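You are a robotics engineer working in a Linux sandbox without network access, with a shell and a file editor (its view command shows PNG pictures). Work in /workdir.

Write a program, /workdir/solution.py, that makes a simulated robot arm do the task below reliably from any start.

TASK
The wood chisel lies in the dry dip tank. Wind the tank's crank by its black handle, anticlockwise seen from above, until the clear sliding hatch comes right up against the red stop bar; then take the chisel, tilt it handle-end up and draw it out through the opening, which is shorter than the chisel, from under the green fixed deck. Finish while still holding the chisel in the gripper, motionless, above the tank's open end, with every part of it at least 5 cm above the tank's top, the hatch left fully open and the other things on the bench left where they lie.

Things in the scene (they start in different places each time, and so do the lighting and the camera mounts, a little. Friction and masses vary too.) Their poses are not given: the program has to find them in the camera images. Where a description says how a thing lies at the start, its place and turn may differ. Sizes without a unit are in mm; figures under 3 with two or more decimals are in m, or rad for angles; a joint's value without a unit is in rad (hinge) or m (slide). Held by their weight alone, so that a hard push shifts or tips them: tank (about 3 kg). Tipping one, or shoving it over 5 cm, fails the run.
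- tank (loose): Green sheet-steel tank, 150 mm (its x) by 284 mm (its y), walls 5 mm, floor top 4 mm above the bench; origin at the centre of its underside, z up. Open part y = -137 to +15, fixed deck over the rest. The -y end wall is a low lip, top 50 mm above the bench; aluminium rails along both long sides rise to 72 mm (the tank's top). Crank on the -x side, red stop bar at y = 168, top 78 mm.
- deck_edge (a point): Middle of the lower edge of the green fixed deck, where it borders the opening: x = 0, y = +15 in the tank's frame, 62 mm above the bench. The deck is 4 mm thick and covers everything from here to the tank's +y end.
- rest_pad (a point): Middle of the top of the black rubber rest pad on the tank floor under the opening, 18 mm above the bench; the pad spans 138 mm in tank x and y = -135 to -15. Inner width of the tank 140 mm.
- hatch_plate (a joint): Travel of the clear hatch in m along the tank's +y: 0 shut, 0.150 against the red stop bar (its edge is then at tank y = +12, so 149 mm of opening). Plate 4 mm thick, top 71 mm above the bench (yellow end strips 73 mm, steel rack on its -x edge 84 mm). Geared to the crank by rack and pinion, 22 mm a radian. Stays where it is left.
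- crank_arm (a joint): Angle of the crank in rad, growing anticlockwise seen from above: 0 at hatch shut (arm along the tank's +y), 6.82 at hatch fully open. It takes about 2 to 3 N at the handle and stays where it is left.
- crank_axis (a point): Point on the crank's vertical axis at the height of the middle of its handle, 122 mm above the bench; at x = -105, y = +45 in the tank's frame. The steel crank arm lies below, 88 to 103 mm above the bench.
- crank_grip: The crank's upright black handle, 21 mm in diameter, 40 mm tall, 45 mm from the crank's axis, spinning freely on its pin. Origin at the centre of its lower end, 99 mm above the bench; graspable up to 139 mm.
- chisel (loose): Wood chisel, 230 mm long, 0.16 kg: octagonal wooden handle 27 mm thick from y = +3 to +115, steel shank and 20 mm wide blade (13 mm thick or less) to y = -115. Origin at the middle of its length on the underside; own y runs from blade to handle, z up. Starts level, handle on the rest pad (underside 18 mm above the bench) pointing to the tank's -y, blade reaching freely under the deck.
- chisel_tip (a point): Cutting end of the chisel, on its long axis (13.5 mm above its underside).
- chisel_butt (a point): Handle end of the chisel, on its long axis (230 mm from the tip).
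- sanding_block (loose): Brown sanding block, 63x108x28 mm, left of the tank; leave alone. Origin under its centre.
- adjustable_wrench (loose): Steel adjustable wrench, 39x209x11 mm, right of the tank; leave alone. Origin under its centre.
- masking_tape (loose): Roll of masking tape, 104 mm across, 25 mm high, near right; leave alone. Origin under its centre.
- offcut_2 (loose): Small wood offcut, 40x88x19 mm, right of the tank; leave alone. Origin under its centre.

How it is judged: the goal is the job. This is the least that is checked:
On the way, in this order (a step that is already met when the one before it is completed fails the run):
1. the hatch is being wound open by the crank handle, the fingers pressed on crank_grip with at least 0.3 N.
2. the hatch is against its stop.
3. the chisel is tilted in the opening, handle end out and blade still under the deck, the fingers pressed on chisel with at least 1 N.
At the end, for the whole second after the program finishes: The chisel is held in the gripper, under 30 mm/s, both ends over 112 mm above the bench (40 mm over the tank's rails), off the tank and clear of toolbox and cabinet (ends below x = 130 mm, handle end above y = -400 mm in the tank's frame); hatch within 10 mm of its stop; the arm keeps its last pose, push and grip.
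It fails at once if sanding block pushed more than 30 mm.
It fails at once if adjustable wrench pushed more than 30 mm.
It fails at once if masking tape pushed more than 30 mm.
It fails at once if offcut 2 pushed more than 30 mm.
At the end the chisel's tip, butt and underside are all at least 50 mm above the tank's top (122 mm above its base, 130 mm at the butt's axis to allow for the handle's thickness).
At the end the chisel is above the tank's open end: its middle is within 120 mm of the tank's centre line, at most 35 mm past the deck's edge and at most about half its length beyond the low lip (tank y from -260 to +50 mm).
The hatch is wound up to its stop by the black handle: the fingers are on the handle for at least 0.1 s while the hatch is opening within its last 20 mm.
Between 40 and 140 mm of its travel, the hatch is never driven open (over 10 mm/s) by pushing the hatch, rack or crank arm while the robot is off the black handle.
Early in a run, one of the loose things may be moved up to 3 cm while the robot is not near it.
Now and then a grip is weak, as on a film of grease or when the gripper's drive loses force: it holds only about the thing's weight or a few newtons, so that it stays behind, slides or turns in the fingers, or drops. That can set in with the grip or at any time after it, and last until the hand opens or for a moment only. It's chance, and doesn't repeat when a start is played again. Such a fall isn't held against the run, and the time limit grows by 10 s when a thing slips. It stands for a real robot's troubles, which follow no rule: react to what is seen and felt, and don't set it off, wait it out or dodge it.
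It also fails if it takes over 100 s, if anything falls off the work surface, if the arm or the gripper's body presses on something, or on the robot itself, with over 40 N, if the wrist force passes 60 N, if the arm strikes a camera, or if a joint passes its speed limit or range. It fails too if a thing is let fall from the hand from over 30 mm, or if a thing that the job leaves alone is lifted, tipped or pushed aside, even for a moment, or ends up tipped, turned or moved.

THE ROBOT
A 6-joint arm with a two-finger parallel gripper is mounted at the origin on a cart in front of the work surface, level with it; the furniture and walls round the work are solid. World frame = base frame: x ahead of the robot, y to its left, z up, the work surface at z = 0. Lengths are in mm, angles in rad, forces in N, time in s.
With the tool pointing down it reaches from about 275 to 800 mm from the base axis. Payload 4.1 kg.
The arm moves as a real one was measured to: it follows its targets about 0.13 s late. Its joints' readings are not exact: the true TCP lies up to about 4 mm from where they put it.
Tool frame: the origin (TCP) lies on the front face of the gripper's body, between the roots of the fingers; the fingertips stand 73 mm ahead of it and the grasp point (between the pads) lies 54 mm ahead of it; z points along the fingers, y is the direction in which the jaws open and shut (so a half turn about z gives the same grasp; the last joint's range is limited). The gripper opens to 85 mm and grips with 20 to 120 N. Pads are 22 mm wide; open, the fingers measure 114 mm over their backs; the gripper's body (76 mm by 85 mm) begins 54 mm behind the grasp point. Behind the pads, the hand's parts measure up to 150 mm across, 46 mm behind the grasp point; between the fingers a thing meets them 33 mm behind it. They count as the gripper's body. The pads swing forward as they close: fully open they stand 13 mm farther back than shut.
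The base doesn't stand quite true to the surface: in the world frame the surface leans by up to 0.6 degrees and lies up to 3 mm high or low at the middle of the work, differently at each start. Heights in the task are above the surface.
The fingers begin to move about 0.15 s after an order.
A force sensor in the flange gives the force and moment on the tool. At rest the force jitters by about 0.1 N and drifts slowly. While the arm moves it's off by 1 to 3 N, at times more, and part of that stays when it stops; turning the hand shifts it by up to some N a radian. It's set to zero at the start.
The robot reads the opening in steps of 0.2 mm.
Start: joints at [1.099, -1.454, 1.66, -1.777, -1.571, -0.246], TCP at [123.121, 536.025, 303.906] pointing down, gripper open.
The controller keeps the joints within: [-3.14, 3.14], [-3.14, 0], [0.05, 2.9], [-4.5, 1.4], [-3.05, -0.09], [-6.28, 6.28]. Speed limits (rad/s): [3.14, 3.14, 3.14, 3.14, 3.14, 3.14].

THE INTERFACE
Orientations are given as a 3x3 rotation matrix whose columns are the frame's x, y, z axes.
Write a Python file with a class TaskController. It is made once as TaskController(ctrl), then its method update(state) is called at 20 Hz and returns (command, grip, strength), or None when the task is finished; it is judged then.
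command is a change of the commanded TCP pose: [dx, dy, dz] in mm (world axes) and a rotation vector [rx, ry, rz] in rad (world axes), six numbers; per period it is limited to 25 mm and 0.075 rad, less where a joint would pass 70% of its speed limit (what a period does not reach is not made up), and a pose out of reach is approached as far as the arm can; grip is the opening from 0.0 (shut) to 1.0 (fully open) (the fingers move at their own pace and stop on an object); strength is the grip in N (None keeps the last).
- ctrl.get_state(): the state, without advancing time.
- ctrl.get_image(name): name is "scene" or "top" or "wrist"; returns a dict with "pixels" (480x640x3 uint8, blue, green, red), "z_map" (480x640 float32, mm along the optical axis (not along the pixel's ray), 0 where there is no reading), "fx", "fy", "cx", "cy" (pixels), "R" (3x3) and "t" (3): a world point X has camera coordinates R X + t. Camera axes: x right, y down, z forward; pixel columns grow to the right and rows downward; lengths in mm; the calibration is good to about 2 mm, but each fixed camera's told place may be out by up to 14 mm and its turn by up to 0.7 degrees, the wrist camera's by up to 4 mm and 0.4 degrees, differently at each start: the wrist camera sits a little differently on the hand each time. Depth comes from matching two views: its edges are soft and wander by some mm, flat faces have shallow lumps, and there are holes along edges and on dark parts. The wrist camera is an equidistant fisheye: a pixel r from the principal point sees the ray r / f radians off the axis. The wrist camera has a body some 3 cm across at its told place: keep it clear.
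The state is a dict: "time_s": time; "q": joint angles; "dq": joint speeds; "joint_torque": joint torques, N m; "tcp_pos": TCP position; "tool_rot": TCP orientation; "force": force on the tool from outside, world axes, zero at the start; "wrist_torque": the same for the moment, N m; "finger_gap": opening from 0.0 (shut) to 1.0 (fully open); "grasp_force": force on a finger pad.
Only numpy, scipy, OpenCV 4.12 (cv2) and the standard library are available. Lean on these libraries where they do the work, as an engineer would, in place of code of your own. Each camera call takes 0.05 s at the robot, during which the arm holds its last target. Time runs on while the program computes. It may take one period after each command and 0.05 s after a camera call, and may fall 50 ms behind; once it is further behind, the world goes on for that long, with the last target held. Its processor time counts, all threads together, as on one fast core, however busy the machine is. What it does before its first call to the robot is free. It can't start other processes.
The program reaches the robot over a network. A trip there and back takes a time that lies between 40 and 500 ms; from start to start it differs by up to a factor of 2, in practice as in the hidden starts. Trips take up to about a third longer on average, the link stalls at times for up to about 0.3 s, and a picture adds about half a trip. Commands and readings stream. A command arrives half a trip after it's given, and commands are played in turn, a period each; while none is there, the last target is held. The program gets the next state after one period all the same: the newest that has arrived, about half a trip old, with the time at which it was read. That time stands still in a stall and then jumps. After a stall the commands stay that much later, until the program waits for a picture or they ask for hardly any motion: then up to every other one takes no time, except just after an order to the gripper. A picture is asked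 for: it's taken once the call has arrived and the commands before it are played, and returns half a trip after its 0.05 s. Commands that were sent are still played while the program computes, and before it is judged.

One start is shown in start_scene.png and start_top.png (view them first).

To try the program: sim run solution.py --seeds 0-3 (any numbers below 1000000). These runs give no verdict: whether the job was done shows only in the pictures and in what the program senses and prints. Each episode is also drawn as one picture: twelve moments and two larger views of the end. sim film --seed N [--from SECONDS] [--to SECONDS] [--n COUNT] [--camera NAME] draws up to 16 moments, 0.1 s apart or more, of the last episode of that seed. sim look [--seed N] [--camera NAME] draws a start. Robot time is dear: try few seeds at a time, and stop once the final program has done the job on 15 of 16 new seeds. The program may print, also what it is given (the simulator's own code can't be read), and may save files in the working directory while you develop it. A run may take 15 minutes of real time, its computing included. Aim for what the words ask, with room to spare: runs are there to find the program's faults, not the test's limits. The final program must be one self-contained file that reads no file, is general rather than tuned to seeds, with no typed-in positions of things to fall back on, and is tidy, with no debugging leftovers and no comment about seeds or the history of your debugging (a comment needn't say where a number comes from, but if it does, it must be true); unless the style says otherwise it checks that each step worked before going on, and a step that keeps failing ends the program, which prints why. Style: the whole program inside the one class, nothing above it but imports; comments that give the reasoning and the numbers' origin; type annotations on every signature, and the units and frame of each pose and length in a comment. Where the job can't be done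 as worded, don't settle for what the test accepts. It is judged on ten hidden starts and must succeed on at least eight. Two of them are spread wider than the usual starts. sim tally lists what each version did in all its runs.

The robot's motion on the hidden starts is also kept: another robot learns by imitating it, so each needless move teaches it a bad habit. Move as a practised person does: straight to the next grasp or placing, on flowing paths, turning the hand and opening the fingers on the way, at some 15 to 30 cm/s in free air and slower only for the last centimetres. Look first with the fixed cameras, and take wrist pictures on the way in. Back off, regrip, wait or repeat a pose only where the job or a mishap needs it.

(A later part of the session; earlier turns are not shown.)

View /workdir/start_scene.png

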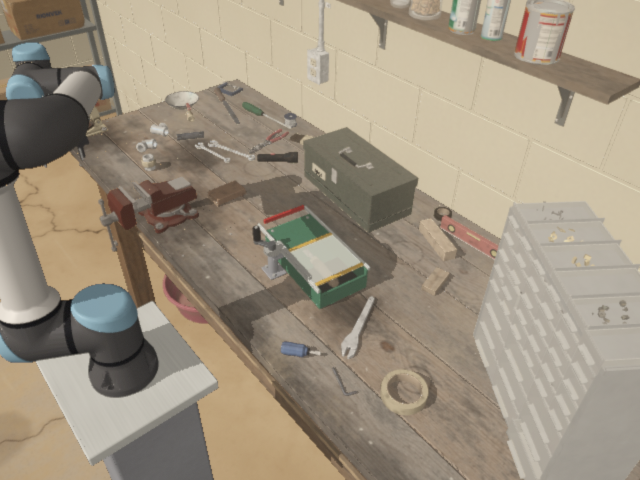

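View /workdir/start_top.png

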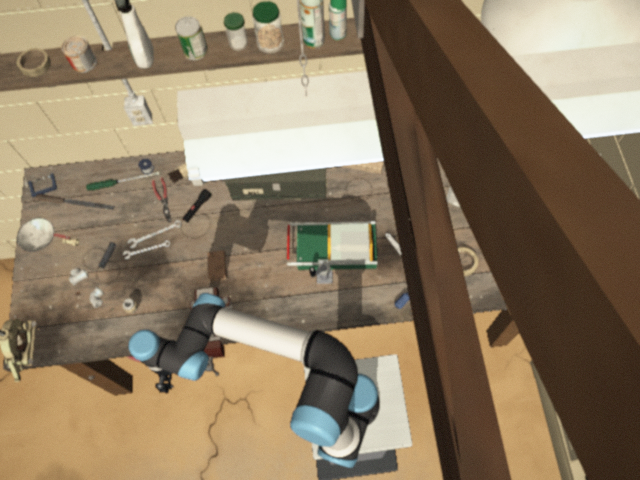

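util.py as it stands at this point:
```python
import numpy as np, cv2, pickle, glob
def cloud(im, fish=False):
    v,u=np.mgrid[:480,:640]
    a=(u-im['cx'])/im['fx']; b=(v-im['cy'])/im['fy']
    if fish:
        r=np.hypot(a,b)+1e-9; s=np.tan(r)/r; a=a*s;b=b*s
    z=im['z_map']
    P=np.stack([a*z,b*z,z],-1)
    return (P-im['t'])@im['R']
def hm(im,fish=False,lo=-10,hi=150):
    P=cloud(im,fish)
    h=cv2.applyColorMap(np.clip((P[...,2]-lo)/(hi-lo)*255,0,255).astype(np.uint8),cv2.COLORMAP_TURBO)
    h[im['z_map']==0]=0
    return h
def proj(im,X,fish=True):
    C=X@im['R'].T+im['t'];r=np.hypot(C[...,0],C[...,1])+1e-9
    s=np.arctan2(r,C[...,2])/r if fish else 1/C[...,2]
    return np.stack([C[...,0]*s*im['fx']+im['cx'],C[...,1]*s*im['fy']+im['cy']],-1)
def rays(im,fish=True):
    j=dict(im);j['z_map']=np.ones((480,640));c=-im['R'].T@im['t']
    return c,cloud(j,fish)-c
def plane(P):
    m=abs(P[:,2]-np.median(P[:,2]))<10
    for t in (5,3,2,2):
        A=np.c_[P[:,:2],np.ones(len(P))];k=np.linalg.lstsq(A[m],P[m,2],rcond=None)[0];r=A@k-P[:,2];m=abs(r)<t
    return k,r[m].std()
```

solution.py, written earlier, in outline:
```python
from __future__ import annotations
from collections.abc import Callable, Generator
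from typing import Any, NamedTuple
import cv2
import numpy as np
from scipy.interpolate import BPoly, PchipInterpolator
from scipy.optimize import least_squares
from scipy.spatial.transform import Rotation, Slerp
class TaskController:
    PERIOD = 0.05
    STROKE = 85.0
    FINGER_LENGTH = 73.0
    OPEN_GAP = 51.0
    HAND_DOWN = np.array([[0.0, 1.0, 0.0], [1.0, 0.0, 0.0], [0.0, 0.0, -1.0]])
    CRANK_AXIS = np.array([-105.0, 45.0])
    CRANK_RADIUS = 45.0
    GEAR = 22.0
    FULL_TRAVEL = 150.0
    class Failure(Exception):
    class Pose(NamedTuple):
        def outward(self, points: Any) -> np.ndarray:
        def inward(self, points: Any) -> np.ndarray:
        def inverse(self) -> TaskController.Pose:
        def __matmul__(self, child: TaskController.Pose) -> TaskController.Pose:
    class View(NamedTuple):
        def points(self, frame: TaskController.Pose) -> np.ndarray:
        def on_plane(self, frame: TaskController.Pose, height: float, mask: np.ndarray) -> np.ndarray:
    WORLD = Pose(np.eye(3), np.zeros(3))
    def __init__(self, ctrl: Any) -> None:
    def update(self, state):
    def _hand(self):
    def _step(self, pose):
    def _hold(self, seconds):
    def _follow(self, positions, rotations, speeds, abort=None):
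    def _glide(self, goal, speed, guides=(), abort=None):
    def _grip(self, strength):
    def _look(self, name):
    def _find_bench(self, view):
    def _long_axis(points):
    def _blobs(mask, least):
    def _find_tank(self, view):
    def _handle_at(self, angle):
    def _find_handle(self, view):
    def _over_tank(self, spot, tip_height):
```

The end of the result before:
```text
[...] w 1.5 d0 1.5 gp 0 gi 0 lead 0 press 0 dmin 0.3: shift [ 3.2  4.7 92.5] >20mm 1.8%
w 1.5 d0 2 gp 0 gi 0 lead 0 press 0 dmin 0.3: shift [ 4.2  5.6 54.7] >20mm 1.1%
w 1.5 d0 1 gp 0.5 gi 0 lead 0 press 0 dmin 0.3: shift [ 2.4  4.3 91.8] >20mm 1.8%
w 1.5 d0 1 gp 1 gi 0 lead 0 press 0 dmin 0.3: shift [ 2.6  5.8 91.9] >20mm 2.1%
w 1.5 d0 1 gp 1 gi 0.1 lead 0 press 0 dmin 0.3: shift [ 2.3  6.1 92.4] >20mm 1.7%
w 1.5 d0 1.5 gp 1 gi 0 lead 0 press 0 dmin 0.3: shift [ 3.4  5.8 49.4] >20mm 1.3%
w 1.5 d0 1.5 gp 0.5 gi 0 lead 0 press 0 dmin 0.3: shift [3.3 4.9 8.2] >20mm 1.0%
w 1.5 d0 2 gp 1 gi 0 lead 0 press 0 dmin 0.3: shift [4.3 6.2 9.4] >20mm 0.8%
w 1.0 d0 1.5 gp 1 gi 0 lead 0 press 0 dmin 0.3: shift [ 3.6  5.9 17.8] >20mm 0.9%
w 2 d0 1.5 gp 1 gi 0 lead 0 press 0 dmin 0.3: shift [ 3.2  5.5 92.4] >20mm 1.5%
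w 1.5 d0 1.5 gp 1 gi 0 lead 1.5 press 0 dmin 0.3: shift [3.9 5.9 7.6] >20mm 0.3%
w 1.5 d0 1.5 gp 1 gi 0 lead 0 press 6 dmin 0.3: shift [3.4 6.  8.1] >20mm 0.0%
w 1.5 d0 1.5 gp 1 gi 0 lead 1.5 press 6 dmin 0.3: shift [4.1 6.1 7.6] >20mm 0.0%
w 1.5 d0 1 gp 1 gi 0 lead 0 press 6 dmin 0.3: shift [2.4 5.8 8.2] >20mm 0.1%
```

```bash
cd /workdir; python3 - <<'E'
exec(open('toy.py').read().split('run(2.4')[0])
for a in [(1.6,1.5,0,0,0,6),(1.6,1.5,.5,0,0,6),(2,1.5,.5,0,0,6),(2,1.5,0,0,0,6)]:run(*a)
E
cat > v6.py <<'E'
from util import *
np.set_printoptions(precision=1,suppress=True,linewidth=170)
out=[]
for s in (0,2,3):
    d=pickle.load(open(f'd/v1/s{s}.pkl','rb'));n,im,st,(R,o)=d['ims'][-1];W=cloud(im,True)+d['shift']*st['tool_rot'][:,1];P=(W-o)@R
    h,sa,v=cv2.split(cv2.cvtColor(im['pixels'],cv2.COLOR_BGR2HSV))
    cm=lambda a:cv2.applyColorMap(np.clip(a,0,255).astype(np.uint8),cv2.COLORMAP_TURBO)
    out.append(np.hstack([cv2.resize(I[120:370,220:470],(400,400)) for I in (im['pixels'],cm(h*6.),cm(sa*1.6),cm(P[...,2]*4*(im['z_map']>0)))]))
    m=(abs(P[...,0])<40)&(P[...,2]>30)&(P[...,2]<50)
    for y in range(-125,15,10):
        k=m&(abs(P[...,1]-y)<5)
        if k.sum()>5:print(s,y,np.percentile(P[k][:,0],[2,50,98]),np.percentile(P[k][:,2],90).round(1),[np.percentile(a[k],[20,50,90]) for a in(h,sa,v)])
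    k=(abs(P[...,0])<60)&(abs(P[...,2]-18)<2)&(abs(P[...,1]+70)<50);print('pad',np.median(P[k][:,2]),[np.percentile(a[k],[10,50,90]) for a in(h,sa,v)])
T=(W-st['tcp_pos'])@st['tool_rot'];T=T[(im['z_map']>0)&(abs(T[...,0]-10)<20)&(abs(T[...,1])<90)]
for z in range(-10,70,5):k=abs(T[:,2]-z)<2.5;print(z,np.percentile(abs(T[k,1]),[90,98]),np.percentile(T[k,0],98).round(1))
cv2.imwrite('a.png',np.vstack(out))
E
python3 v6.py
```

View /workdir/a.png

```text
w 1.6 d0 1.5 gp 0 gi 0 lead 0 press 6 dmin 0.3: shift [3.4 4.7 6.2] >20mm 0.3%
w 1.6 d0 1.5 gp 0.5 gi 0 lead 0 press 6 dmin 0.3: shift [3.4 5.2 7.1] >20mm 0.1%
w 2 d0 1.5 gp 0.5 gi 0 lead 0 press 6 dmin 0.3: shift [3.3 5.1 7.2] >20mm 0.1%
w 2 d0 1.5 gp 0 gi 0 lead 0 press 6 dmin 0.3: shift [3.3 4.6 6.1] >20mm 0.4%
0 -115 [-25.4  12.8  19.8] 34.9 [array([ 14.2,  20. , 167. ]), array([47. , 74.5, 80.9]), array([29.2, 35. , 68.9])]
0 -105 [ 1.3 12.2 23.8] 43.4 [array([13., 15., 18.]), array([79. , 84. , 95.5]), array([72. , 77.5, 83.5])]
0 -95 [-0.3 11.6 25.6] 45.0 [array([14., 16., 18.]), array([81. , 86. , 96.3]), array([77., 81., 86.])]
0 -85 [-0.6 11.7 25.1] 44.7 [array([14., 16., 18.]), array([80., 85., 96.]), array([79., 82., 87.])]
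0 -75 [-0.1 10.8 24. ] 44.1 [array([14., 16., 18.]), array([79., 85., 94.]), array([80. , 83. , 88.2])]
0 -65 [ 0.3 11.1 23.8] 43.7 [array([14., 16., 18.]), array([79., 84., 93.]), array([ 81.,  86., 136.])]
0 -55 [ 0.5 11.  22.3] 43.6 [array([15., 16., 17.]), array([78., 82., 88.]), array([122., 138., 155.])]
0 -45 [-0.5 10.4 22.4] 44.3 [array([15., 16., 17.]), array([77., 81., 86.]), array([119., 139., 152.])]
0 -35 [-1.5  9.7 23.2] 44.6 [array([15., 16., 17.]), array([77., 81., 86.]), array([120., 137., 152.])]
0 -25 [-2.1 10.  23.4] 45.0 [array([15., 16., 17.]), array([78., 81., 87.]), array([117., 136., 151.])]
0 -15 [-1.7  9.2 21.9] 44.0 [array([15., 16., 17.]), array([77., 82., 88.]), array([120., 138., 154.])]
0 -5 [-0.5  9.  19.5] 43.1 [array([16., 19., 20.]), array([66., 73., 84.]), array([141. , 156.5, 198.1])]
0 5 [-30.8   8.9  32. ] 43.5 [array([18.8, 20. , 21. ]), array([ 43.8,  68. , 173.6]), array([115., 160., 193.])]
pad 18.16311121114761 [array([  7.,  30., 150.]), array([14., 33., 64.]), array([24., 43., 49.])]
2 -125 [-34.4   5.6  13.9] 44.6 [array([12.2, 17. , 68.6]), array([ 86.6,  95. , 108.8]), array([43.8, 74. , 91.5])]
2 -115 [-33.8   7.6  20.1] 42.8 [array([14., 15., 17.]), array([ 86. ,  91. , 100.9]), array([ 72. ,  83. , 127.8])]
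2 -105 [-4.4  7.9 20.7] 44.3 [array([14., 16., 17.]), array([ 87.,  92., 100.]), array([ 85.2, 118. , 150. ])]
2 -95 [-4.5  7.5 20.3] 44.1 [array([15., 16., 17.]), array([86., 89., 96.]), array([126., 149., 161.])]
2 -85 [-2.5  7.4 19.7] 43.7 [array([15., 16., 17.]), array([83.6, 87. , 93.7]), array([133., 155., 166.])]
2 -75 [-2.5  8.3 20.2] 43.4 [array([15., 16., 17.]), array([82., 87., 93.]), array([133., 156., 170.])]
2 -65 [-2.7  7.6 19.6] 42.8 [array([15., 16., 17.]), array([83., 88., 95.]), array([126., 147., 167.])]
2 -55 [-2.2  8.  20.3] 43.4 [array([15., 16., 17.]), array([83.4, 87. , 93.3]), array([122.4, 146. , 163. ])]
2 -45 [-3.1  8.1 21.2] 44.2 [array([15., 16., 17.]), array([83., 86., 93.]), array([119., 146., 160.])]
2 -35 [-3.   8.6 21.7] 44.4 [array([15., 16., 17.]), array([84., 87., 94.]), array([119., 146., 164.])]
2 -25 [-3.2  7.8 20.5] 43.7 [array([15., 16., 17.]), array([82., 86., 93.]), array([132., 154., 173.])]
2 -15 [-1.2  8.  18.9] 42.4 [array([15., 16., 20.]), array([75., 84., 91.]), array([143. , 161. , 204.8])]
2 -5 [-1.3  8.8 19.2] 42.2 [array([18., 19., 20.]), array([66. , 72.5, 84. ]), array([110., 155., 210.])]
2 5 [-36.    8.   34.9] 42.3 [array([16., 18., 21.]), array([ 42.,  46., 190.]), array([100. , 107. , 145.5])]
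pad 17.346200912794142 [array([  4.,  17., 163.]), array([18., 36., 57.]), array([38., 43., 48.])]
3 -125 [-36.2 -36.  -34.9] 47.5 [array([67.4, 68. , 71.3]), array([80.4, 85.5, 92.4]), array([69.8, 73. , 76. ])]
3 -115 [-34.9   9.   17.2] 37.3 [array([15. , 16. , 19.3]), array([78. , 83.5, 88. ]), array([104.4, 132.5, 159.3])]
3 -105 [-2.6  9.  20.8] 43.2 [array([16., 16., 17.]), array([80., 83., 89.]), array([144.6, 158. , 169.2])]
3 -95 [-4.   7.9 22.1] 45.0 [array([15., 16., 17.]), array([81., 85., 93.]), array([ 91. , 119.5, 170. ])]
3 -85 [-2.3  8.9 21.6] 44.5 [array([15., 16., 17.]), array([81.4, 87. , 96. ]), array([90., 94., 99.])]
3 -75 [-2.8  8.7 20.5] 44.0 [array([15., 16., 18.]), array([81., 86., 94.]), array([ 91.,  95., 100.])]
3 -65 [-2.9  7.7 19.3] 43.5 [array([14. , 15. , 17.2]), array([81., 86., 94.]), array([ 91.,  95., 102.])]
3 -55 [-2.4  7.7 19.6] 43.4 [array([15., 16., 18.]), array([81., 86., 93.]), array([ 89.,  94., 101.])]
3 -45 [-3.3  7.8 20.1] 43.7 [array([14., 16., 18.]), array([80., 84., 93.]), array([85., 93., 99.])]
3 -35 [-4.8  7.  20.7] 44.5 [array([14., 16., 18.]), array([79., 84., 92.]), array([86., 91., 98.])]
3 -25 [-4.8  6.8 19.2] 44.8 [array([14., 16., 18.]), array([79.8, 84. , 92.1]), array([85., 91., 99.])]
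3 -15 [-4.1  6.1 17.5] 43.7 [array([15., 16., 17.]), array([78., 83., 91.]), array([ 90.,  99., 178.])]
3 -5 [-4.4  5.8 16.9] 42.7 [array([17., 20., 21.]), array([61., 68., 82.]), array([167. , 189.5, 236. ])]
3 5 [-34.7   5.3  16.7] 42.9 [array([18. , 20. , 22.5]), array([34. , 63. , 80.5]), array([163. , 194.5, 231. ])]
pad 17.852458385403672 [array([ 10.,  30., 128.]), array([16., 33., 62.]), array([27., 34., 60.])]
-10 [55.9 61.6] 17.6
-5 [55.8 61. ] 17.5
0 [55.7 60.4] 17.4
5 [56.3 59.4] 16.9
10 [55.3 58.2] 12.9
15 [51.5 56.6] 13.1
20 [50.1 56.4] 13.4
25 [45.6 57.2] 13.5
30 [33.1 54.3] 11.5
35 [35.6 58.2] 11.3
40 [36.9 53.2] 11.2
45 [37.2 42.9] 11.3
50 [37.3 41.6] 11.1
55 [37.  39.4] 11.1
60 [36.4 41.2] 11.0
65 [36.5 42.4] 10.5
```

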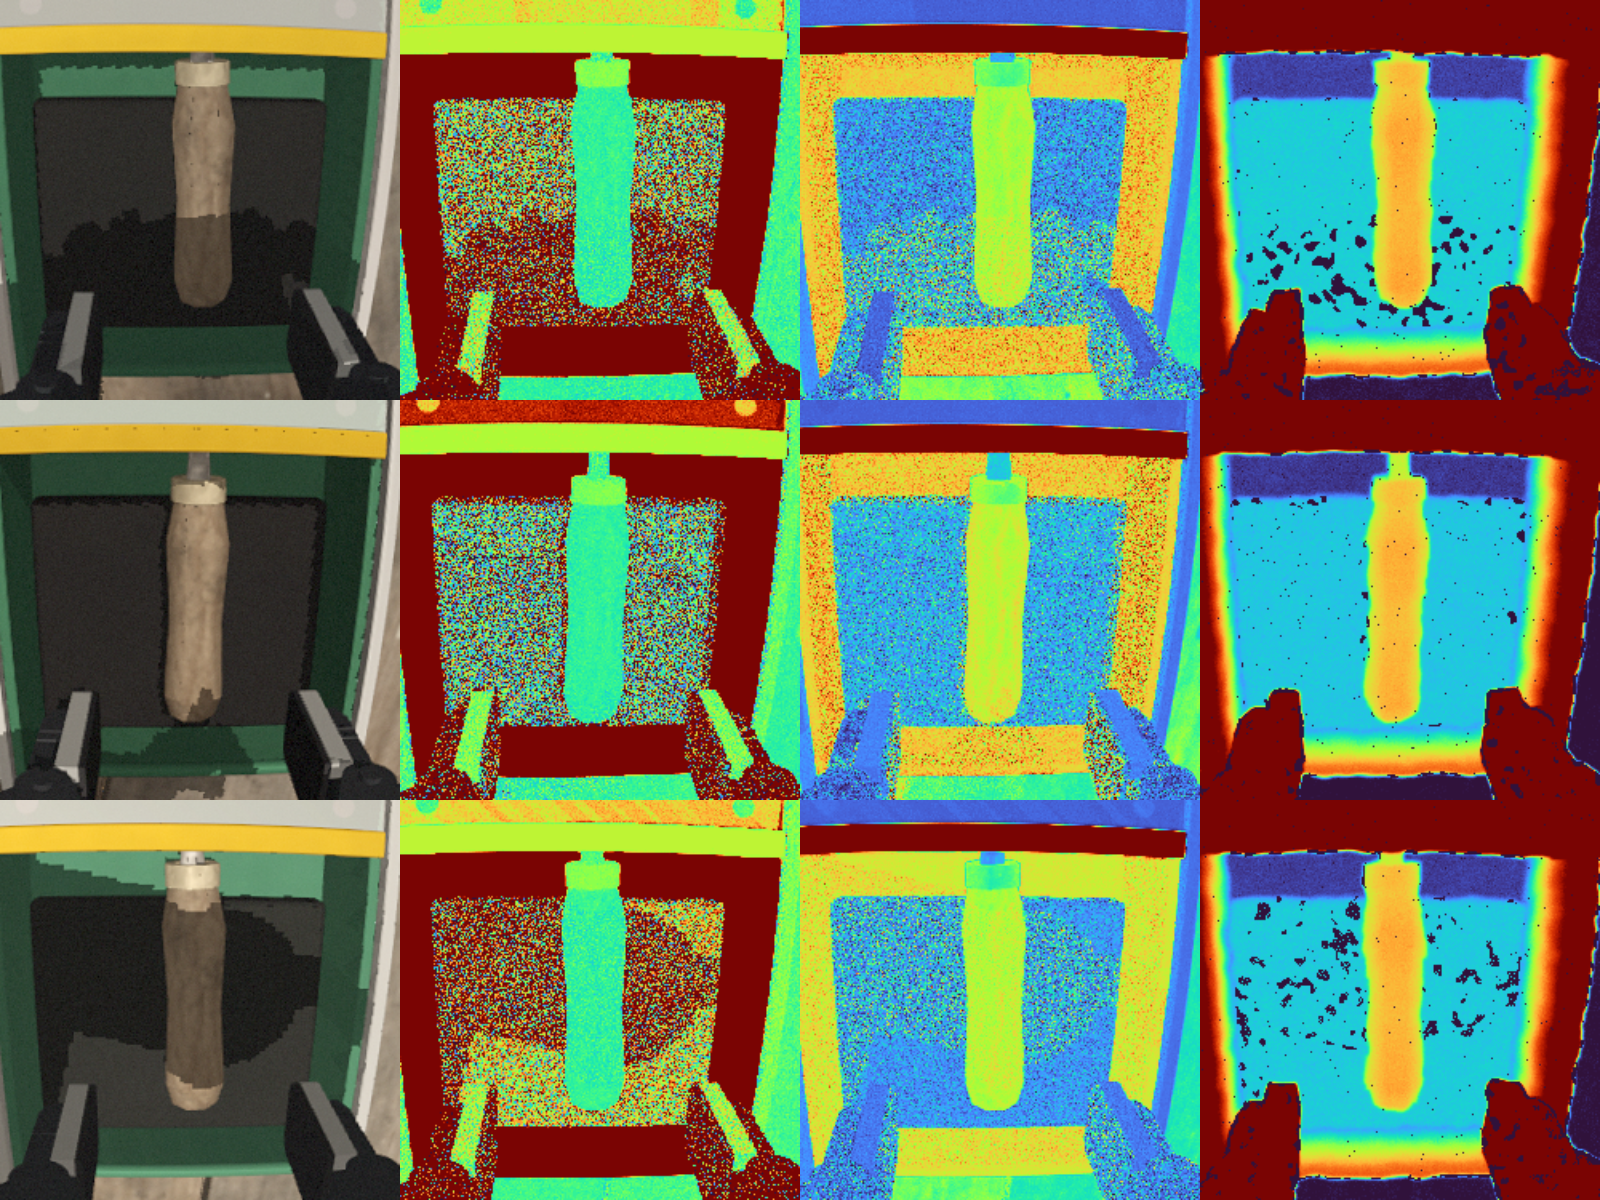

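```bash
cd /workdir; cat > solution.py <<'E'
from __future__ import annotations

from collections.abc import Callable, Generator, Sequence
from typing import Any, NamedTuple

import cv2
import numpy as np
from numpy.typing import ArrayLike
from scipy.interpolate import BPoly, PchipInterpolator
from scipy.optimize import least_squares
from scipy.spatial.transform import Rotation, Slerp


class TaskController:
    """Winds the dip tank's hatch open, then draws the chisel out and holds it up.

    Units are mm, rad, N and s throughout. Frames:
      world   the robot's base: x ahead, y left, z up.
      bench   the world, levelled and raised onto the surface that a camera sees.
      tank    origin under its centre, y towards the red stop bar, z up from the bench.
      hand    origin at the TCP, z along the fingers, y across the jaws, camera on the +x side.
      chisel  origin at its tip, x from butt to tip, y level, z downward: the axes of the hand that holds it.

    Sizes come from the task's description unless marked "measured" (in practice runs).
    The job is a generator that yields one command a period, so it reads in the order it happens.
    """

    class Failure(Exception):
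        """A step kept failing; the message says which."""

    class Pose(NamedTuple):
        """A frame within a parent frame."""

        rot: np.ndarray  # columns are the frame's axes in the parent
        pos: np.ndarray  # its origin, mm in the parent

        def outward(self, points: ArrayLike) -> np.ndarray:
            """Points (mm) from this frame into the parent."""
            return np.asarray(points) @ self.rot.T + self.pos

        def inverse(self) -> TaskController.Pose:
            return type(self)(self.rot.T, -self.pos @ self.rot)

        def __matmul__(self, child: TaskController.Pose) -> TaskController.Pose:
            return type(self)(self.rot @ child.rot, self.outward(child.pos))

    class View(NamedTuple):
        """One picture with its geometry."""

        hsv: np.ndarray  # colours on OpenCV's scales: hue 0-179, the others 0-255
        depth: np.ndarray  # mm along the optical axis, NaN where there is no reading
        rays: np.ndarray  # each pixel's ray in the camera's frame, scaled to unit depth
        camera: TaskController.Pose  # in the world

        def points(self, frame: TaskController.Pose) -> np.ndarray:
            """Each pixel's point, mm in `frame` (a pose in the world)."""
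            return (frame.inverse() @ self.camera).outward(self.rays * self.depth[..., None])

        def on_plane(self, frame: TaskController.Pose, height: float, mask: np.ndarray) -> np.ndarray:
            """Where the masked pixels' rays meet z = `height`: x, y in mm in `frame`.

            For a part of known height this is much sharper than depth, whose edges wander.
            """
            camera = frame.inverse() @ self.camera
            rays = self.rays[mask] @ camera.rot.T
            return camera.pos[:2] + rays[:, :2] * (height - camera.pos[2]) / rays[:, 2:]

    Command = tuple[np.ndarray, float, float]
    Motion = Generator[Command, None, None]
    Attempt = Generator[Command, None, bool]  # a motion that tells whether it worked

    # The robot.
    PERIOD = 0.05  # s
    STROKE = 85.0  # mm between fully open jaws
    FINGER_LENGTH = 72.0  # mm, hand z of the fingertips: 73 when shut, a little less round a handle
    OPEN_GAP = 42.0  # mm; 7 to spare each side of the chisel, yet the knuckles fit between the rails
    CAMERA_Y = -12.3  # mm, hand y of the wrist camera's told place (read from its pictures)
    FREE_SPEED = 280.0  # mm/s in free air
    NEAR_SPEED = 160.0  # mm/s onto a grasp, and with the chisel
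    ACCELERATION = 500.0  # mm/s^2; stops from NEAR_SPEED over the last 26 mm
    TRIES = 5  # for each step; more would not fit into the time limit
    WORLD = Pose(np.eye(3), np.zeros(3))
    # Hand axes in the tank frame: fingers down, jaws across the tank, camera towards the stop bar.
    # This is near the start's turn and suits both grasps, so the wrist hardly turns.
    HAND_DOWN = np.array([[0.0, 1.0, 0.0], [1.0, 0.0, 0.0], [0.0, 0.0, -1.0]])

    # The tank, mm in the tank frame.
    BAR_END = np.array([-62.5, 171.5])  # x, y of the stop bar's centre line at its crank-side end (measured)
    STRIP_Y = 12.6  # middle of the hatch's leading yellow strip when shut (measured at the stop, less 150)
    FULL_TRAVEL = 150.0
    HATCH_EDGE = 12.0  # y of the open hatch's edge, which just overhangs the deck
    CRANK_AXIS = np.array([-105.0, 45.0])
    CRANK_RADIUS = 45.0
    GEAR = 22.0  # mm of hatch travel per rad of crank

    # The grasps.
    CRANK_WIDTH = 21.0  # mm across the black handle
    CRANK_GRIP = 30.0  # N, ten times what the crank takes
    CHISEL_WIDTH = 27.0  # mm across the wooden handle
    CHISEL_LENGTH = 230.0  # mm
    CHISEL_GRIP = 60.0  # N; firm, since only friction keeps the chisel from pivoting
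    HOLD_FROM_TIP = 152.0  # mm

    def __init__(self, ctrl: Any) -> None:
        self.ctrl = ctrl
        self.state: dict[str, Any] = ctrl.get_state()
        self.target = self._hand()  # commanded hand pose, world
        self.gap = self.OPEN_GAP  # commanded opening, mm
        self.strength = self.CRANK_GRIP  # commanded grip, N
        self.camera_shift: float | None = None  # correction to the wrist camera's place, mm along hand y
        self.tank: TaskController.Pose  # in the world, as last seen
        self.travel: float  # of the hatch, mm, as last seen
        self.script = self._job()

    def update(self, state: dict[str, Any]) -> Command | None:
        self.state = state
        try:
            return next(self.script, None)
        except self.Failure as reason:
            print(f"Stopped: {reason}.")
            return None

    # ------------------------------------------------------------------ the job

    def _job(self) -> Motion:
        if not any(self._survey() for _ in range(self.TRIES)):
            raise self.Failure("neither fixed camera shows the tank")
        yield from self._open_hatch()
        yield from self._take_chisel()

    def _survey(self) -> bool:
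        """Find the tank to 2 or 3 cm. The scene camera is nearer, and no beam crosses its view."""
        return any(self._find_tank(self._look(name)) for name in ("scene", "top"))

    def _open_hatch(self) -> Motion:
        # The gearing tells from the hatch's travel where the handle stands. With the fingertips
        # 205 mm up over that spot, the wrist camera has both the handle and the stop bar in view.
        lookout = self._over_tank(self._handle_at(self.travel / self.GEAR), 205.0)
        for _ in range(self.TRIES):
            yield from self._move_to_look(lookout)
            view = self._look("wrist")
            handle = self._find_handle(view) if self._find_tank(view) else None
            if handle is None:
                print("The crank's handle is not in view.")
                self._survey()
            else:
                # Fingertips 8 mm over the steel arm (top 103 mm): 28 mm of pad on the handle.
                yield from self._reach(self._over_tank(handle, 111.0))
                if (yield from self._grip(self.CRANK_WIDTH, self.CRANK_GRIP)) and (yield from self._wind(handle)):
                    yield from self._release()
                    return
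                yield from self._release()
            # From higher up, over the axis, the handle shows wherever it has been left.
            lookout = self._over_tank(self.CRANK_AXIS - [0.0, 10.0], 240.0)
        raise self.Failure("the hatch could not be wound to its stop")

    def _take_chisel(self) -> Motion:
        # Over the middle of the opening, high enough for the camera to see all of it past the fingers.
        lookout = self._over_tank([0.0, -60.0], 160.0)
        for _ in range(self.TRIES):
            yield from self._move_to_look(lookout)
            chisel = self._find_chisel(self._look("wrist"))
            if chisel is None:
                print("The chisel's handle is not in view.")
                lookout = self._over_tank([0.0, -190.0], 340.0)  # takes in the bench round the open end
                continue
            hold = self._hold_for(chisel)
            yield from self._reach(self.tank @ chisel @ hold)
            if (yield from self._grip(self.CHISEL_WIDTH, self.CHISEL_GRIP)) and (yield from self._draw(chisel, hold)):
                return
            yield from self._release()
            lookout = self._over_tank([0.0, -150.0], 230.0)  # a chisel that slipped may lie across the lip
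        raise self.Failure("the chisel could not be drawn out")

    # ------------------------------------------------------------------ the crank

    @staticmethod
    def _arm_direction(angle: float) -> np.ndarray:
        """Unit x, y (tank frame) along the crank's arm at a crank angle."""
        return np.array([-np.sin(angle), np.cos(angle)])

    def _handle_at(self, angle: float) -> np.ndarray:
        """The handle's x, y (mm, tank frame) at a crank angle."""
        return self.CRANK_AXIS + self.CRANK_RADIUS * self._arm_direction(angle)

    def _wind(self, handle: np.ndarray) -> Attempt:
        """Wind the gripped handle on from `handle` (x, y, mm, tank frame) until the hatch is seen at the bar."""
        # The handle gives the angle precisely; the hatch's travel tells which turn it is in.
        x, y = handle - self.CRANK_AXIS
        angle = np.unwrap([self.travel / self.GEAR, np.arctan2(-x, y)])[1]
        end = self.FULL_TRAVEL / self.GEAR
        for _ in range(3):
            if not (yield from self._turn_crank(angle, end)):
                return False
            yield from self._wait(0.15)  # the arm's lag
            if not self._find_tank(self._look("wrist")):
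                print("The stop bar is not in view.")
                return False
            if self.travel > self.FULL_TRAVEL - 1.0:
                return True
            print(f"The hatch is {self.FULL_TRAVEL - self.travel:.1f} mm short of its stop.")
            angle, end = self.travel / self.GEAR, (self.FULL_TRAVEL + 1.0) / self.GEAR
        return False

    def _turn_crank(self, angle: float, end: float) -> Attempt:
        """Carry the handle from crank angle `angle` to `end`. It spins on its pin, so the hand need not turn.

        The grip is stiff (measured: 20 N/mm) and the tank slides at about 5 N, so the tank yields to any
        error in the circle. Pushed towards the axis, it jack-knifes like a reversed trailer and runs away;
        pulled, it falls into line. So the circle is drawn 1.5 mm too wide, and wider while a push is felt,
        and the hand leans on the handle with 6 N to give the tank more hold on the bench.
        """
        start = self.tank.inverse().outward(self.target.pos)  # TCP, mm, tank frame
        centre, height = start[:2] - self.CRANK_RADIUS * self._arm_direction(angle), start[2]
        rate = 0.0  # rad/s
        widening = 0.0  # mm added to the radius
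        push = 0.0  # N towards the axis, smoothed
        pushing_for = 0.0  # s
        while angle < end:
            if not self._holding(self.CRANK_WIDTH):
                print("The crank's handle slipped out of the fingers.")
                return False
            force = self.state["force"] @ self.tank.rot  # on the hand, tank axes
            arm = self.tank.inverse().outward(self.state["tcp_pos"])[:2] - centre
            push += 0.3 * (force[:2] @ arm / np.linalg.norm(arm) - push)
            pushing_for = pushing_for + self.PERIOD if push > 3.0 else 0.0
            # Widening shows in the force within a second even on a slow link. A push that outlasts that
            # means that the handle has shifted in the fingers.
            if pushing_for > 1.2 or np.linalg.norm(force) > 35.0:
                print("The crank is binding.")
                return False
            # 1.8 rad/s is 8 cm/s; slower under a push, so that less of the turn passes before help arrives.
            cruise = 0.7 if pushing_for > 0.2 else 1.8
            ramp = 4.0  # rad/s^2
            rate += np.clip(cruise - rate, -ramp * self.PERIOD, ramp * self.PERIOD)
            rate = min(rate, np.sqrt(2 * ramp * (end - angle)))
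            advance = rate * self.PERIOD
            angle = min(angle + advance, end)
            wanted = 1.5 + 0.5 * np.clip(push - 1.0, 0.0, 6.0)
            widening += np.clip(wanted - widening, -2.0 * advance, 5.0 * advance)
            # Gain in mm/s per N, low enough for that stiffness and the link's delay.
            height = np.clip(height + 0.04 * (force[2] - 6.0) * self.PERIOD, start[2] - 2.0, start[2] + 2.0)
            spot = centre + (self.CRANK_RADIUS + widening) * self._arm_direction(angle)
            yield self._step(self.Pose(self.target.rot, self.tank.outward([*spot, height])))
        return True

    # ------------------------------------------------------------------ the chisel

    def _chisel_pose(self, tip: ArrayLike, tilt: float, heading: float) -> Pose:
        """The chisel in the tank frame, from its tip (mm), its tilt (butt up) and its turn from the tank's y."""
        return self.Pose(Rotation.from_euler("xz", [-tilt, heading]).as_matrix() @ self.HAND_DOWN, np.asarray(tip))

    @staticmethod
    def _tilt_and_heading(axis: np.ndarray) -> tuple[float, float]:
        """The angles that _chisel_pose takes, from a unit vector butt to tip in the tank frame."""
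        return -np.arcsin(axis[2]), np.arctan2(-axis[0], axis[1])

    def _hold_for(self, chisel: Pose) -> Pose:
        """The hand's pose in the chisel frame for grasping `chisel` (a pose in the tank frame)."""
        # The knuckles reach 56 mm to each side (measured), some 50 mm above the fingertips, and the
        # walls stand at 70 mm. So beside a wall the hand leans away from it.
        x = chisel.outward([-self.HOLD_FROM_TIP, 0.0, 0.0])[0]
        lean = np.clip((x - np.clip(x, -14.0, 14.0)) / 50.0, -0.6, 0.6) if abs(x) < 70.0 else 0.0
        rot = Rotation.from_euler("x", -lean).as_matrix()
        # Fingertips 7 mm past the axis: they cover the octagon's flats and stay 6 mm off what it lies on.
        return self.Pose(rot, np.array([-self.HOLD_FROM_TIP, 0.0, 0.0]) - (self.FINGER_LENGTH - 7.0) * rot[:, 2])

    def _way_out(self, chisel: Pose) -> list[Pose]:
        """The chisel's poses (tank frame) on one smooth path from where it is to above the opening."""
        x, y, z = chisel.pos
        tilt, heading = self._tilt_and_heading(chisel.rot[:, 0])
        knots = [(x, y, z, tilt, heading)]
        covered = y - self.HATCH_EDGE  # mm of the chisel under hatch and deck
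        if covered > -10.0 and z < 62.0 and abs(x) < 70.0:
            # Stages as (mm still covered, tip height in mm, tilt). They keep the axis about 45 mm up at the
            # deck's edge (underside 62) and the tip about 20 mm up (floor 4), some 10 mm clear of each.
            stages = [(-12.0, 48.0, 0.5)]  # drawn out along its own length
            if covered > 45.0:
                stages.insert(0, (36.0, 20.0, 0.5))  # steeper as less of the blade is covered
            if covered > 80.0:
                stages.insert(0, (covered - 5.0, 20.0, np.arctan(23.0 / covered)))  # butt up over the lip
            knots += [(x + (covered - left) * np.tan(heading), self.HATCH_EDGE + left, height, slope, heading)
                      for left, height, slope in stages]
        x, y, z, tilt, _ = knots[-1]
        if z < 85.0:
            knots.append((x, y, 95.0, tilt, heading))  # straight up past the hatch (73 mm) and its rack (84 mm)
        # At the end the middle is over the opening and the lower end 155 mm up, 3 cm higher than asked.
        heading = np.clip(heading, -0.3, 0.3)
        half = self._chisel_pose(np.zeros(3), tilt, heading).outward([self.CHISEL_LENGTH / 2, 0.0, 0.0])
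        middle = np.array([np.clip(x - half[0], -30.0, 30.0), -85.0, 155.0 + abs(half[2])])
        knots.append((*(middle + half), tilt, heading))
        spans = np.linalg.norm(np.diff(knots, axis=0) * [1, 1, 1, self.HOLD_FROM_TIP, self.HOLD_FROM_TIP], axis=1)
        curve = PchipInterpolator(np.r_[0.0, np.cumsum(spans)], knots)
        return [self._chisel_pose(knot[:3], *knot[3:]) for knot in curve(np.linspace(0.0, spans.sum(), 100))]

    def _draw(self, chisel: Pose, hold: Pose) -> Attempt:
        """Draw out `chisel` (tank frame), gripped with the hand at `hold` (chisel frame)."""
        path = [self.tank @ pose @ hold for pose in self._way_out(chisel)]
        yield from self._follow(path, self.NEAR_SPEED, self._draw_troubled)
        yield from self._wait(0.3)
        self._look("wrist")
        yield from self._wait(0.5)
        return self._holding(self.CHISEL_WIDTH)

    def _draw_troubled(self) -> bool:
        return not self._holding(self.CHISEL_WIDTH) or self._touching()

    # ------------------------------------------------------------------ moving and feeling

    def _hand(self) -> Pose:
        """The hand's pose in the world, as last read."""
        return self.Pose(np.array(self.state["tool_rot"]), np.array(self.state["tcp_pos"]))

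    def _over_tank(self, spot: ArrayLike, height: float) -> Pose:
        """World pose of the hand pointing down, fingertips at x, y `spot` and `height` (mm, tank frame)."""
        return self.tank @ self.Pose(self.HAND_DOWN, np.r_[spot, height + self.FINGER_LENGTH])

    def _holding(self, width: float) -> bool:
        """Whether the jaws stand on a thing `width` mm thick; squeezed, it reads about 2 mm less (measured)."""
        return abs(self.state["finger_gap"] * self.STROKE - (width - 1.0)) < 4.5

    def _touching(self) -> bool:
        """Whether the wrist feels well more than the chisel's weight (1.6 N) and its own error (3 N)."""
        return np.linalg.norm(self.state["force"]) > 10.0

    def _step(self, pose: Pose) -> Command:
        """The command that makes `pose` (world) the hand's target."""
        turn = Rotation.from_matrix(pose.rot @ self.target.rot.T).as_rotvec()
        change = np.r_[pose.pos - self.target.pos, turn]
        self.target = pose
        return change, self.gap / self.STROKE, self.strength

    def _wait(self, seconds: float) -> Motion:
        for _ in range(round(seconds / self.PERIOD)):
            yield self._step(self.target)

    def _follow(self, path: Sequence[Pose], speed: float, trouble: Callable[[], bool] | None = None) -> Attempt:
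        """Move from rest to rest through closely spaced hand poses (world) at `speed` (mm/s); stop on `trouble`."""
        positions = np.array([pose.pos for pose in path])
        rotations = Rotation.from_matrix([pose.rot for pose in path])
        # A radian counts as 250 mm, which keeps turning under the 0.075 rad allowed in a period.
        turns = (rotations[1:] * rotations[:-1].inv()).magnitude()
        spans = np.maximum(np.linalg.norm(np.diff(positions, axis=0), axis=1), 250.0 * turns) + 1e-6
        along = np.r_[0.0, np.cumsum(spans)]
        speeds = np.minimum(speed, np.sqrt(2 * self.ACCELERATION * np.minimum(along, along[-1] - along)))
        times = np.r_[0.0, np.cumsum(2 * spans / (speeds[1:] + speeds[:-1]))]
        ticks = np.linspace(0.0, times[-1], int(times[-1] / self.PERIOD) + 2)[1:]
        for rot, pos in zip(Slerp(times, rotations)(ticks).as_matrix(), PchipInterpolator(times, positions)(ticks)):
            if trouble is not None and trouble():
                return False
            yield self._step(self.Pose(rot, pos))
        return True

    def _curve_to(self, goal: Pose, corner: np.ndarray) -> list[Pose]:
        """Hand poses from the present target to `goal`, rounding off `corner` (mm; all world), turning on the way."""
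        shares = np.linspace(0.0, 1.0, 200)
        positions = BPoly(np.array([self.target.pos, corner, corner, goal.pos])[:, None], [0.0, 1.0])(shares)
        along = np.r_[0.0, np.cumsum(np.linalg.norm(np.diff(positions, axis=0), axis=1) + 1e-6)]
        rotations = Slerp([0.0, along[-1]], Rotation.from_matrix([self.target.rot, goal.rot]))(along)
        return [self.Pose(rot, pos) for rot, pos in zip(rotations.as_matrix(), positions)]

    def _move_to_look(self, lookout: Pose) -> Motion:
        """Go to `lookout` (world), rising first if the fingertips are under 160 mm: the crank stands 142 mm."""
        height = self.tank.inverse().outward(self.target.pos)[2] - self.FINGER_LENGTH
        corner = self.target.pos - self.target.rot[:, 2] * max(160.0 - height, 0.0)
        yield from self._follow(self._curve_to(lookout, corner), self.FREE_SPEED)
        yield from self._wait(0.1)  # most of the arm's lag

    def _reach(self, grasp: Pose) -> Motion:
        """Go to `grasp` (world), lining up early so that the last part runs along the fingers."""
        corner = grasp.outward([0.0, 0.0, 0.75 * grasp.inverse().outward(self.target.pos)[2]])
        yield from self._follow(self._curve_to(grasp, corner), self.NEAR_SPEED, self._touching)

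    def _grip(self, width: float, strength: float) -> Attempt:
        """Close with `strength` (N) on a thing `width` mm thick and tell whether it is held firmly."""
        self.gap, self.strength = 0.0, strength
        deadline = self.state["time_s"] + 1.6  # a slow trip, a stall, and the fingers' delay and travel
        while self.state["time_s"] < deadline:
            yield self._step(self.target)
            if self._holding(width) and self.state["grasp_force"] > strength / 2:
                return True
        print(f"No firm grip: {self.state['grasp_force']:.0f} N at {self.state['finger_gap'] * self.STROKE:.0f} mm.")
        return False

    def _release(self) -> Motion:
        self.gap = self.OPEN_GAP
        yield from self._wait(0.15)  # the fingers' delay

    # ------------------------------------------------------------------ seeing

    def _look(self, name: str) -> View:
        image = self.ctrl.get_image(name)
        self.state = self.ctrl.get_state()
        rows, cols = np.indices(image["z_map"].shape, dtype=np.float32)
        x, y = (cols - image["cx"]) / image["fx"], (rows - image["cy"]) / image["fy"]
        if name == "wrist":  # a fisheye: the distance from the centre is an angle
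            off_axis = np.hypot(x, y) + 1e-6
            x, y = np.array([x, y]) * np.tan(off_axis) / off_axis
        view = self.View(hsv=cv2.cvtColor(image["pixels"], cv2.COLOR_BGR2HSV),
                         depth=np.where(image["z_map"] > 0, image["z_map"], np.nan),
                         rays=np.dstack([x, y, np.ones_like(x)]),
                         camera=self.Pose(np.array(image["R"]), np.array(image["t"])).inverse())
        return self._centre_on_jaws(view) if name == "wrist" else view

    def _centre_on_jaws(self, view: View) -> View:
        """Take out the wrist camera's error across the jaws, where closing off centre would shove the tank.

        The pads' inner faces lie evenly about hand y = 0; the first picture shows them with nothing between.
        """
        hand = self._hand()
        if self.camera_shift is None:
            x, y, z = view.points(hand).T
            # Taken from the camera's own place, since the arm's reading is not of the picture's instant.
            y = y - hand.inverse().outward(view.camera.pos)[1] + self.CAMERA_Y
            pads = y[(abs(x) < 25) & (abs(y) < 60) & (z > 48) & (z < 80)]
            self.camera_shift = -(np.percentile(pads[pads < 0], 90) + np.percentile(pads[pads > 0], 10)) / 2
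        return view._replace(camera=self.Pose(view.camera.rot, view.camera.pos + self.camera_shift * hand.rot[:, 1]))

    @staticmethod
    def _blobs(mask: np.ndarray, least: int) -> list[np.ndarray]:
        """The mask's connected parts of at least `least` pixels, largest first."""
        _, labels, stats, _ = cv2.connectedComponentsWithStats(mask.astype(np.uint8))
        areas = stats[1:, cv2.CC_STAT_AREA]
        return [labels == 1 + i for i in np.argsort(-areas) if areas[i] >= least]

    @staticmethod
    def _long_axis(points: np.ndarray) -> np.ndarray:
        """Unit vector, of either sign, along which the points spread most."""
        return np.linalg.eigh(np.cov(points.T))[1][:, -1]

    def _find_bench(self, view: View) -> Pose:
        """The bench frame in the world. Heights taken from it are free of the camera's own error."""
        points = view.points(self.WORLD)[::4, ::4].reshape(-1, 3)
        points = points[(abs(points[:, 2]) < 40) & (np.hypot(points[:, 0], points[:, 1]) < 900)]
        terms = np.c_[points[:, :2], np.ones(len(points))]
        plane = np.array([0.0, 0.0, np.median(points[:, 2])])
        for tolerance in (12, 6, 3, 2):  # mm; narrowing sheds the things that lie on it
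            near = abs(terms @ plane - points[:, 2]) < tolerance
            plane = np.linalg.lstsq(terms[near], points[near, 2], rcond=None)[0]
        return self.Pose(Rotation.from_rotvec([plane[1], -plane[0], 0.0]).as_matrix(), np.array([0.0, 0.0, plane[2]]))

    def _find_tank(self, view: View) -> bool:
        """Update the tank's pose from the red stop bar, and the hatch's travel from its leading yellow strip.

        These two colours stand out in every light, which the green does not.
        """
        bench = self._find_bench(view)
        height = view.points(bench)[..., 2]
        hue, sat, val = cv2.split(view.hsv)
        red = ((hue < 7) | (hue > 172)) & (sat > 120) & (val > 40)
        yellow = (hue > 17) & (hue < 36) & (sat > 130) & (val > 70) & (height > 50) & (height < 95)
        strips = view.on_plane(bench, 73.0, yellow)
        for blob in self._blobs(red, 15):
            # From afar the thin bar's depth blurs into the bench's, so its height is checked loosely.
            if np.mean((height[blob] > 25) & (height[blob] < 100)) < 0.2:
                continue
            bar = view.on_plane(bench, 75.0, blob)  # under its top (78 mm), as a side shows too
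            middle, (cos, sin) = bar.mean(axis=0), self._long_axis(bar)
            axes = np.array([[cos, -sin], [sin, cos]])
            # The bar is 136 by 8 mm (measured). It may be blurred, or cut by the picture's edge.
            length, width = np.sqrt(12) * np.std(bar @ axes, axis=0)
            x, y = ((strips - middle) @ axes).T
            beside = y[(abs(x) < 60) & (abs(y) < 320)]
            if not (80 < length < 165 and width < 22 and len(beside) > 40):
                continue
            if np.median(beside) > 0:  # the hatch lies on the bar's -y side
                axes, beside = -axes, -beside
            # The strips are 145 mm apart (measured): the trailing one never comes near the leading one's reading.
            travels = beside + self.BAR_END[1] - self.STRIP_Y
            self.travel = np.median(travels[travels > np.percentile(travels, 90) - 20])
            near_end = np.percentile((bar - middle) @ axes[:, 0], 0.3)
            origin = middle + axes @ ([near_end, 0.0] - self.BAR_END)
            turn = Rotation.from_euler("z", np.arctan2(axes[1, 0], axes[0, 0]))
            self.tank = bench @ self.Pose(turn.as_matrix(), np.r_[origin, 0.0])
            return True
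        return False

    def _find_handle(self, view: View) -> np.ndarray | None:
        """The crank handle's x, y (mm, tank frame), from the bright head of the pin in its black top."""
        points = view.points(self.tank)
        near = np.linalg.norm(points[..., :2] - self._handle_at(self.travel / self.GEAR), axis=-1) < 25
        top = near & (abs(points[..., 2] - 140) < 6)
        if top.sum() < 100:
            return None
        around = cv2.dilate(top.astype(np.uint8), np.ones((15, 15), np.uint8)) > 0  # fills the depth's holes
        spots, val = view.on_plane(self.tank, 142.0, around), view.hsv[around, 2]  # the head's height (measured)
        inside = np.linalg.norm(spots - np.median(points[top, :2], axis=0), axis=1) < 8
        if inside.sum() < 100:
            return None
        handle = spots[inside & (val >= np.percentile(val[inside], [10, 90]).mean())].mean(axis=0)
        return handle if abs(np.linalg.norm(handle - self.CRANK_AXIS) - self.CRANK_RADIUS) < 3.0 else None

    def _find_chisel(self, view: View) -> Pose | None:
        """The lying chisel's pose in the tank frame, from a cylinder fitted to its wooden handle."""
        points = view.points(self.tank)
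        hue, sat, val = cv2.split(view.hsv)
        # The handle shows hue 13-20 and saturation 65-100 (measured), in shadow too. Height parts it from the bench.
        wood = (hue > 7) & (hue < 27) & (sat > 50) & (sat < 140) & (val > 40)
        wood &= (points[..., 2] > 14) & (points[..., 2] < 135) & (abs(points[..., 0]) < 200) & (points[..., 1] < 100)
        wood = cv2.medianBlur(wood.astype(np.uint8), 5)
        for blob in self._blobs(cv2.morphologyEx(wood, cv2.MORPH_OPEN, np.ones((9, 9), np.uint8)), 800):
            skin = points[blob & np.isfinite(view.depth)][::3]
            centre, axis, misfit = self._fit_handle(skin)
            along = (skin[misfit < 4.0] - centre) @ axis
            if np.mean(misfit < 2.0) < 0.7:
                continue
            butt, front = np.percentile(along, [0.2, 99.8])
            if 90 < front - butt < 130:
                return self._chisel_pose(centre + (butt - 2.0 + self.CHISEL_LENGTH) * axis, *self._tilt_and_heading(axis))
        return None

    def _fit_handle(self, skin: np.ndarray) -> tuple[np.ndarray, np.ndarray, np.ndarray]:
        """Fit the handle to points on its upper side (mm, tank frame).

        Returns a point on its axis, the axis (pointing to +y) and each point's distance from its surface.
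        """
        radius = 12.7  # mm, the mean of a handle that is waisted from 27 to 24 across (measured)
        guess = self._long_axis(skin)
        guess *= np.sign(guess[1])
        across = self._chisel_pose(np.zeros(3), *self._tilt_and_heading(guess)).rot[:, 1:]
        middle = skin.mean(axis=0)

        def cylinder(shift_and_slope: np.ndarray) -> tuple[np.ndarray, np.ndarray]:
            axis = guess + across @ shift_and_slope[2:]
            return middle + across @ shift_and_slope[:2], axis / np.linalg.norm(axis)

        def misfit(shift_and_slope: np.ndarray) -> np.ndarray:
            centre, axis = cylinder(shift_and_slope)
            return np.linalg.norm(np.cross(skin - centre, axis), axis=1) - radius

        fit = least_squares(misfit, [0.0, 0.7 * radius, 0.0, 0.0], loss="cauchy", x_scale="jac", max_nfev=30)
        return *cylinder(fit.x), abs(fit.fun)
E
cat >> devtail.py <<'E'
    def _find_tank(s,v):
        r=super()._find_tank(v)
        print(' t%.1f tank'%s.state['time_s'],r and (s.tank.pos.round(1),round(float(np.arctan2(s.tank.rot[1,0],s.tank.rot[0,0])),3),round(float(s.travel),1)));return r
    def _find_handle(s,v):
        r=super()._find_handle(v)
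        print(' handle',None if r is None else (r.round(1),round(float(np.linalg.norm(r-s.CRANK_AXIS)),1)),'shift %.1f'%s.camera_shift);return r
    def _find_chisel(s,v):
        r=super()._find_chisel(v)
        print(' t%.1f chisel'%s.state['time_s'],r and (r.pos.round(1),np.array(s._tilt_and_heading(r.rot[:,0]))));return r
E
cat > off.py <<'E'
from util import *
import solution,time
np.set_printoptions(precision=2,suppress=True,linewidth=170)
def load(f,i):
    d=pickle.load(open(f,'rb'));n,im,st,tank=d['ims'][i]
    class C:
        get_state=lambda s:st
        get_image=lambda s,n:im
    c=solution.TaskController(C());c.camera_shift=d['shift']
    if tank:c.tank=c.Pose(*tank)
    return c,c._look(n)
if __name__=='__main__':
  for s in(0,2,3):
    c,v=load(f'd/v1/s{s}.pkl',-1);t=time.process_time();ch=c._find_chisel(v);print(ch.pos,c._tilt_and_heading(ch.rot[:,0]),time.process_time()-t)
  for y,z,t in((95,31.5,0),(105,31.5,0),(118,31.5,0),(132,31.5,0),(90,8,.25),(70,8,.27),(55,8,.3),(20,8,.35)):
    W=c._way_out(c._chisel_pose([0,y,z],t,0));s=np.linspace(0,230,231);r=np.where(s>118,13.5,6.5);o=[]
    for p in W:
        Q=np.vstack([p.outward(np.c_[-s,0*s,k*r]) for k in(-1,-.5,0,.5,1)])[:,1:]
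        box=lambda a,b:np.linalg.norm(Q-np.clip(Q,a,b),axis=1).min()
        o.append([min(box([15,62],[142,66]),box([12,67],[168,73])),box([-142,0],[-137,50]),Q[:,1].min()-4])
    print(y,'deck,lip,floor',np.min(o,0))
  h=c._hold_for(c._chisel_pose([30,110,31.5],0,0));print((c._chisel_pose([30,110,31.5],0,0)@h).pos)
  ch=c._chisel_pose([0,112,31.5],0,0);print(np.array([(p@c._hold_for(ch)).pos[1:] for p in c._way_out(ch)[::6]]).T)
E
python3 off.py
```

```text
[  6.67 118.97  28.7 ] (np.float64(0.01484671336841519), np.float64(0.027862007771819422)) 0.02498571000000005
[  9.97 112.85  28.59] (np.float64(0.011191674597196858), np.float64(-0.007045422239886502)) 0.013883639999999975
[  3.32 115.03  28.6 ] (np.float64(0.013960454180373952), np.float64(0.02995206641265083)) 0.017714300000000183
95 deck,lip,floor [8.13 1.05 9.73]
105 deck,lip,floor [ 6.37 10.55  9.69]
118 deck,lip,floor [ 4.03 22.63  9.66]
132 deck,lip,floor [ 1.43 35.13  9.62]
90 deck,lip,floor [ 8.88  1.99 -2.3 ]
70 deck,lip,floor [ 8.88  1.27 -2.26]
55 deck,lip,floor [ 8.88  3.12 -2.21]
20 deck,lip,floor [ 8.88  0.89 -2.11]
[  9.55 -42.    93.2 ]
[[ -40.    -33.04  -27.48  -25.22  -28.36  -35.8   -46.75  -61.04  -79.62  -95.95 -102.23 -102.23 -102.23 -102.13  -99.96  -95.52  -89.59]
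 [  96.5   106.05  115.27  126.06  136.36  144.45  149.14  150.66  156.97  167.34  178.86  193.69  211.74  228.92  245.12  261.16  277.04]]
```

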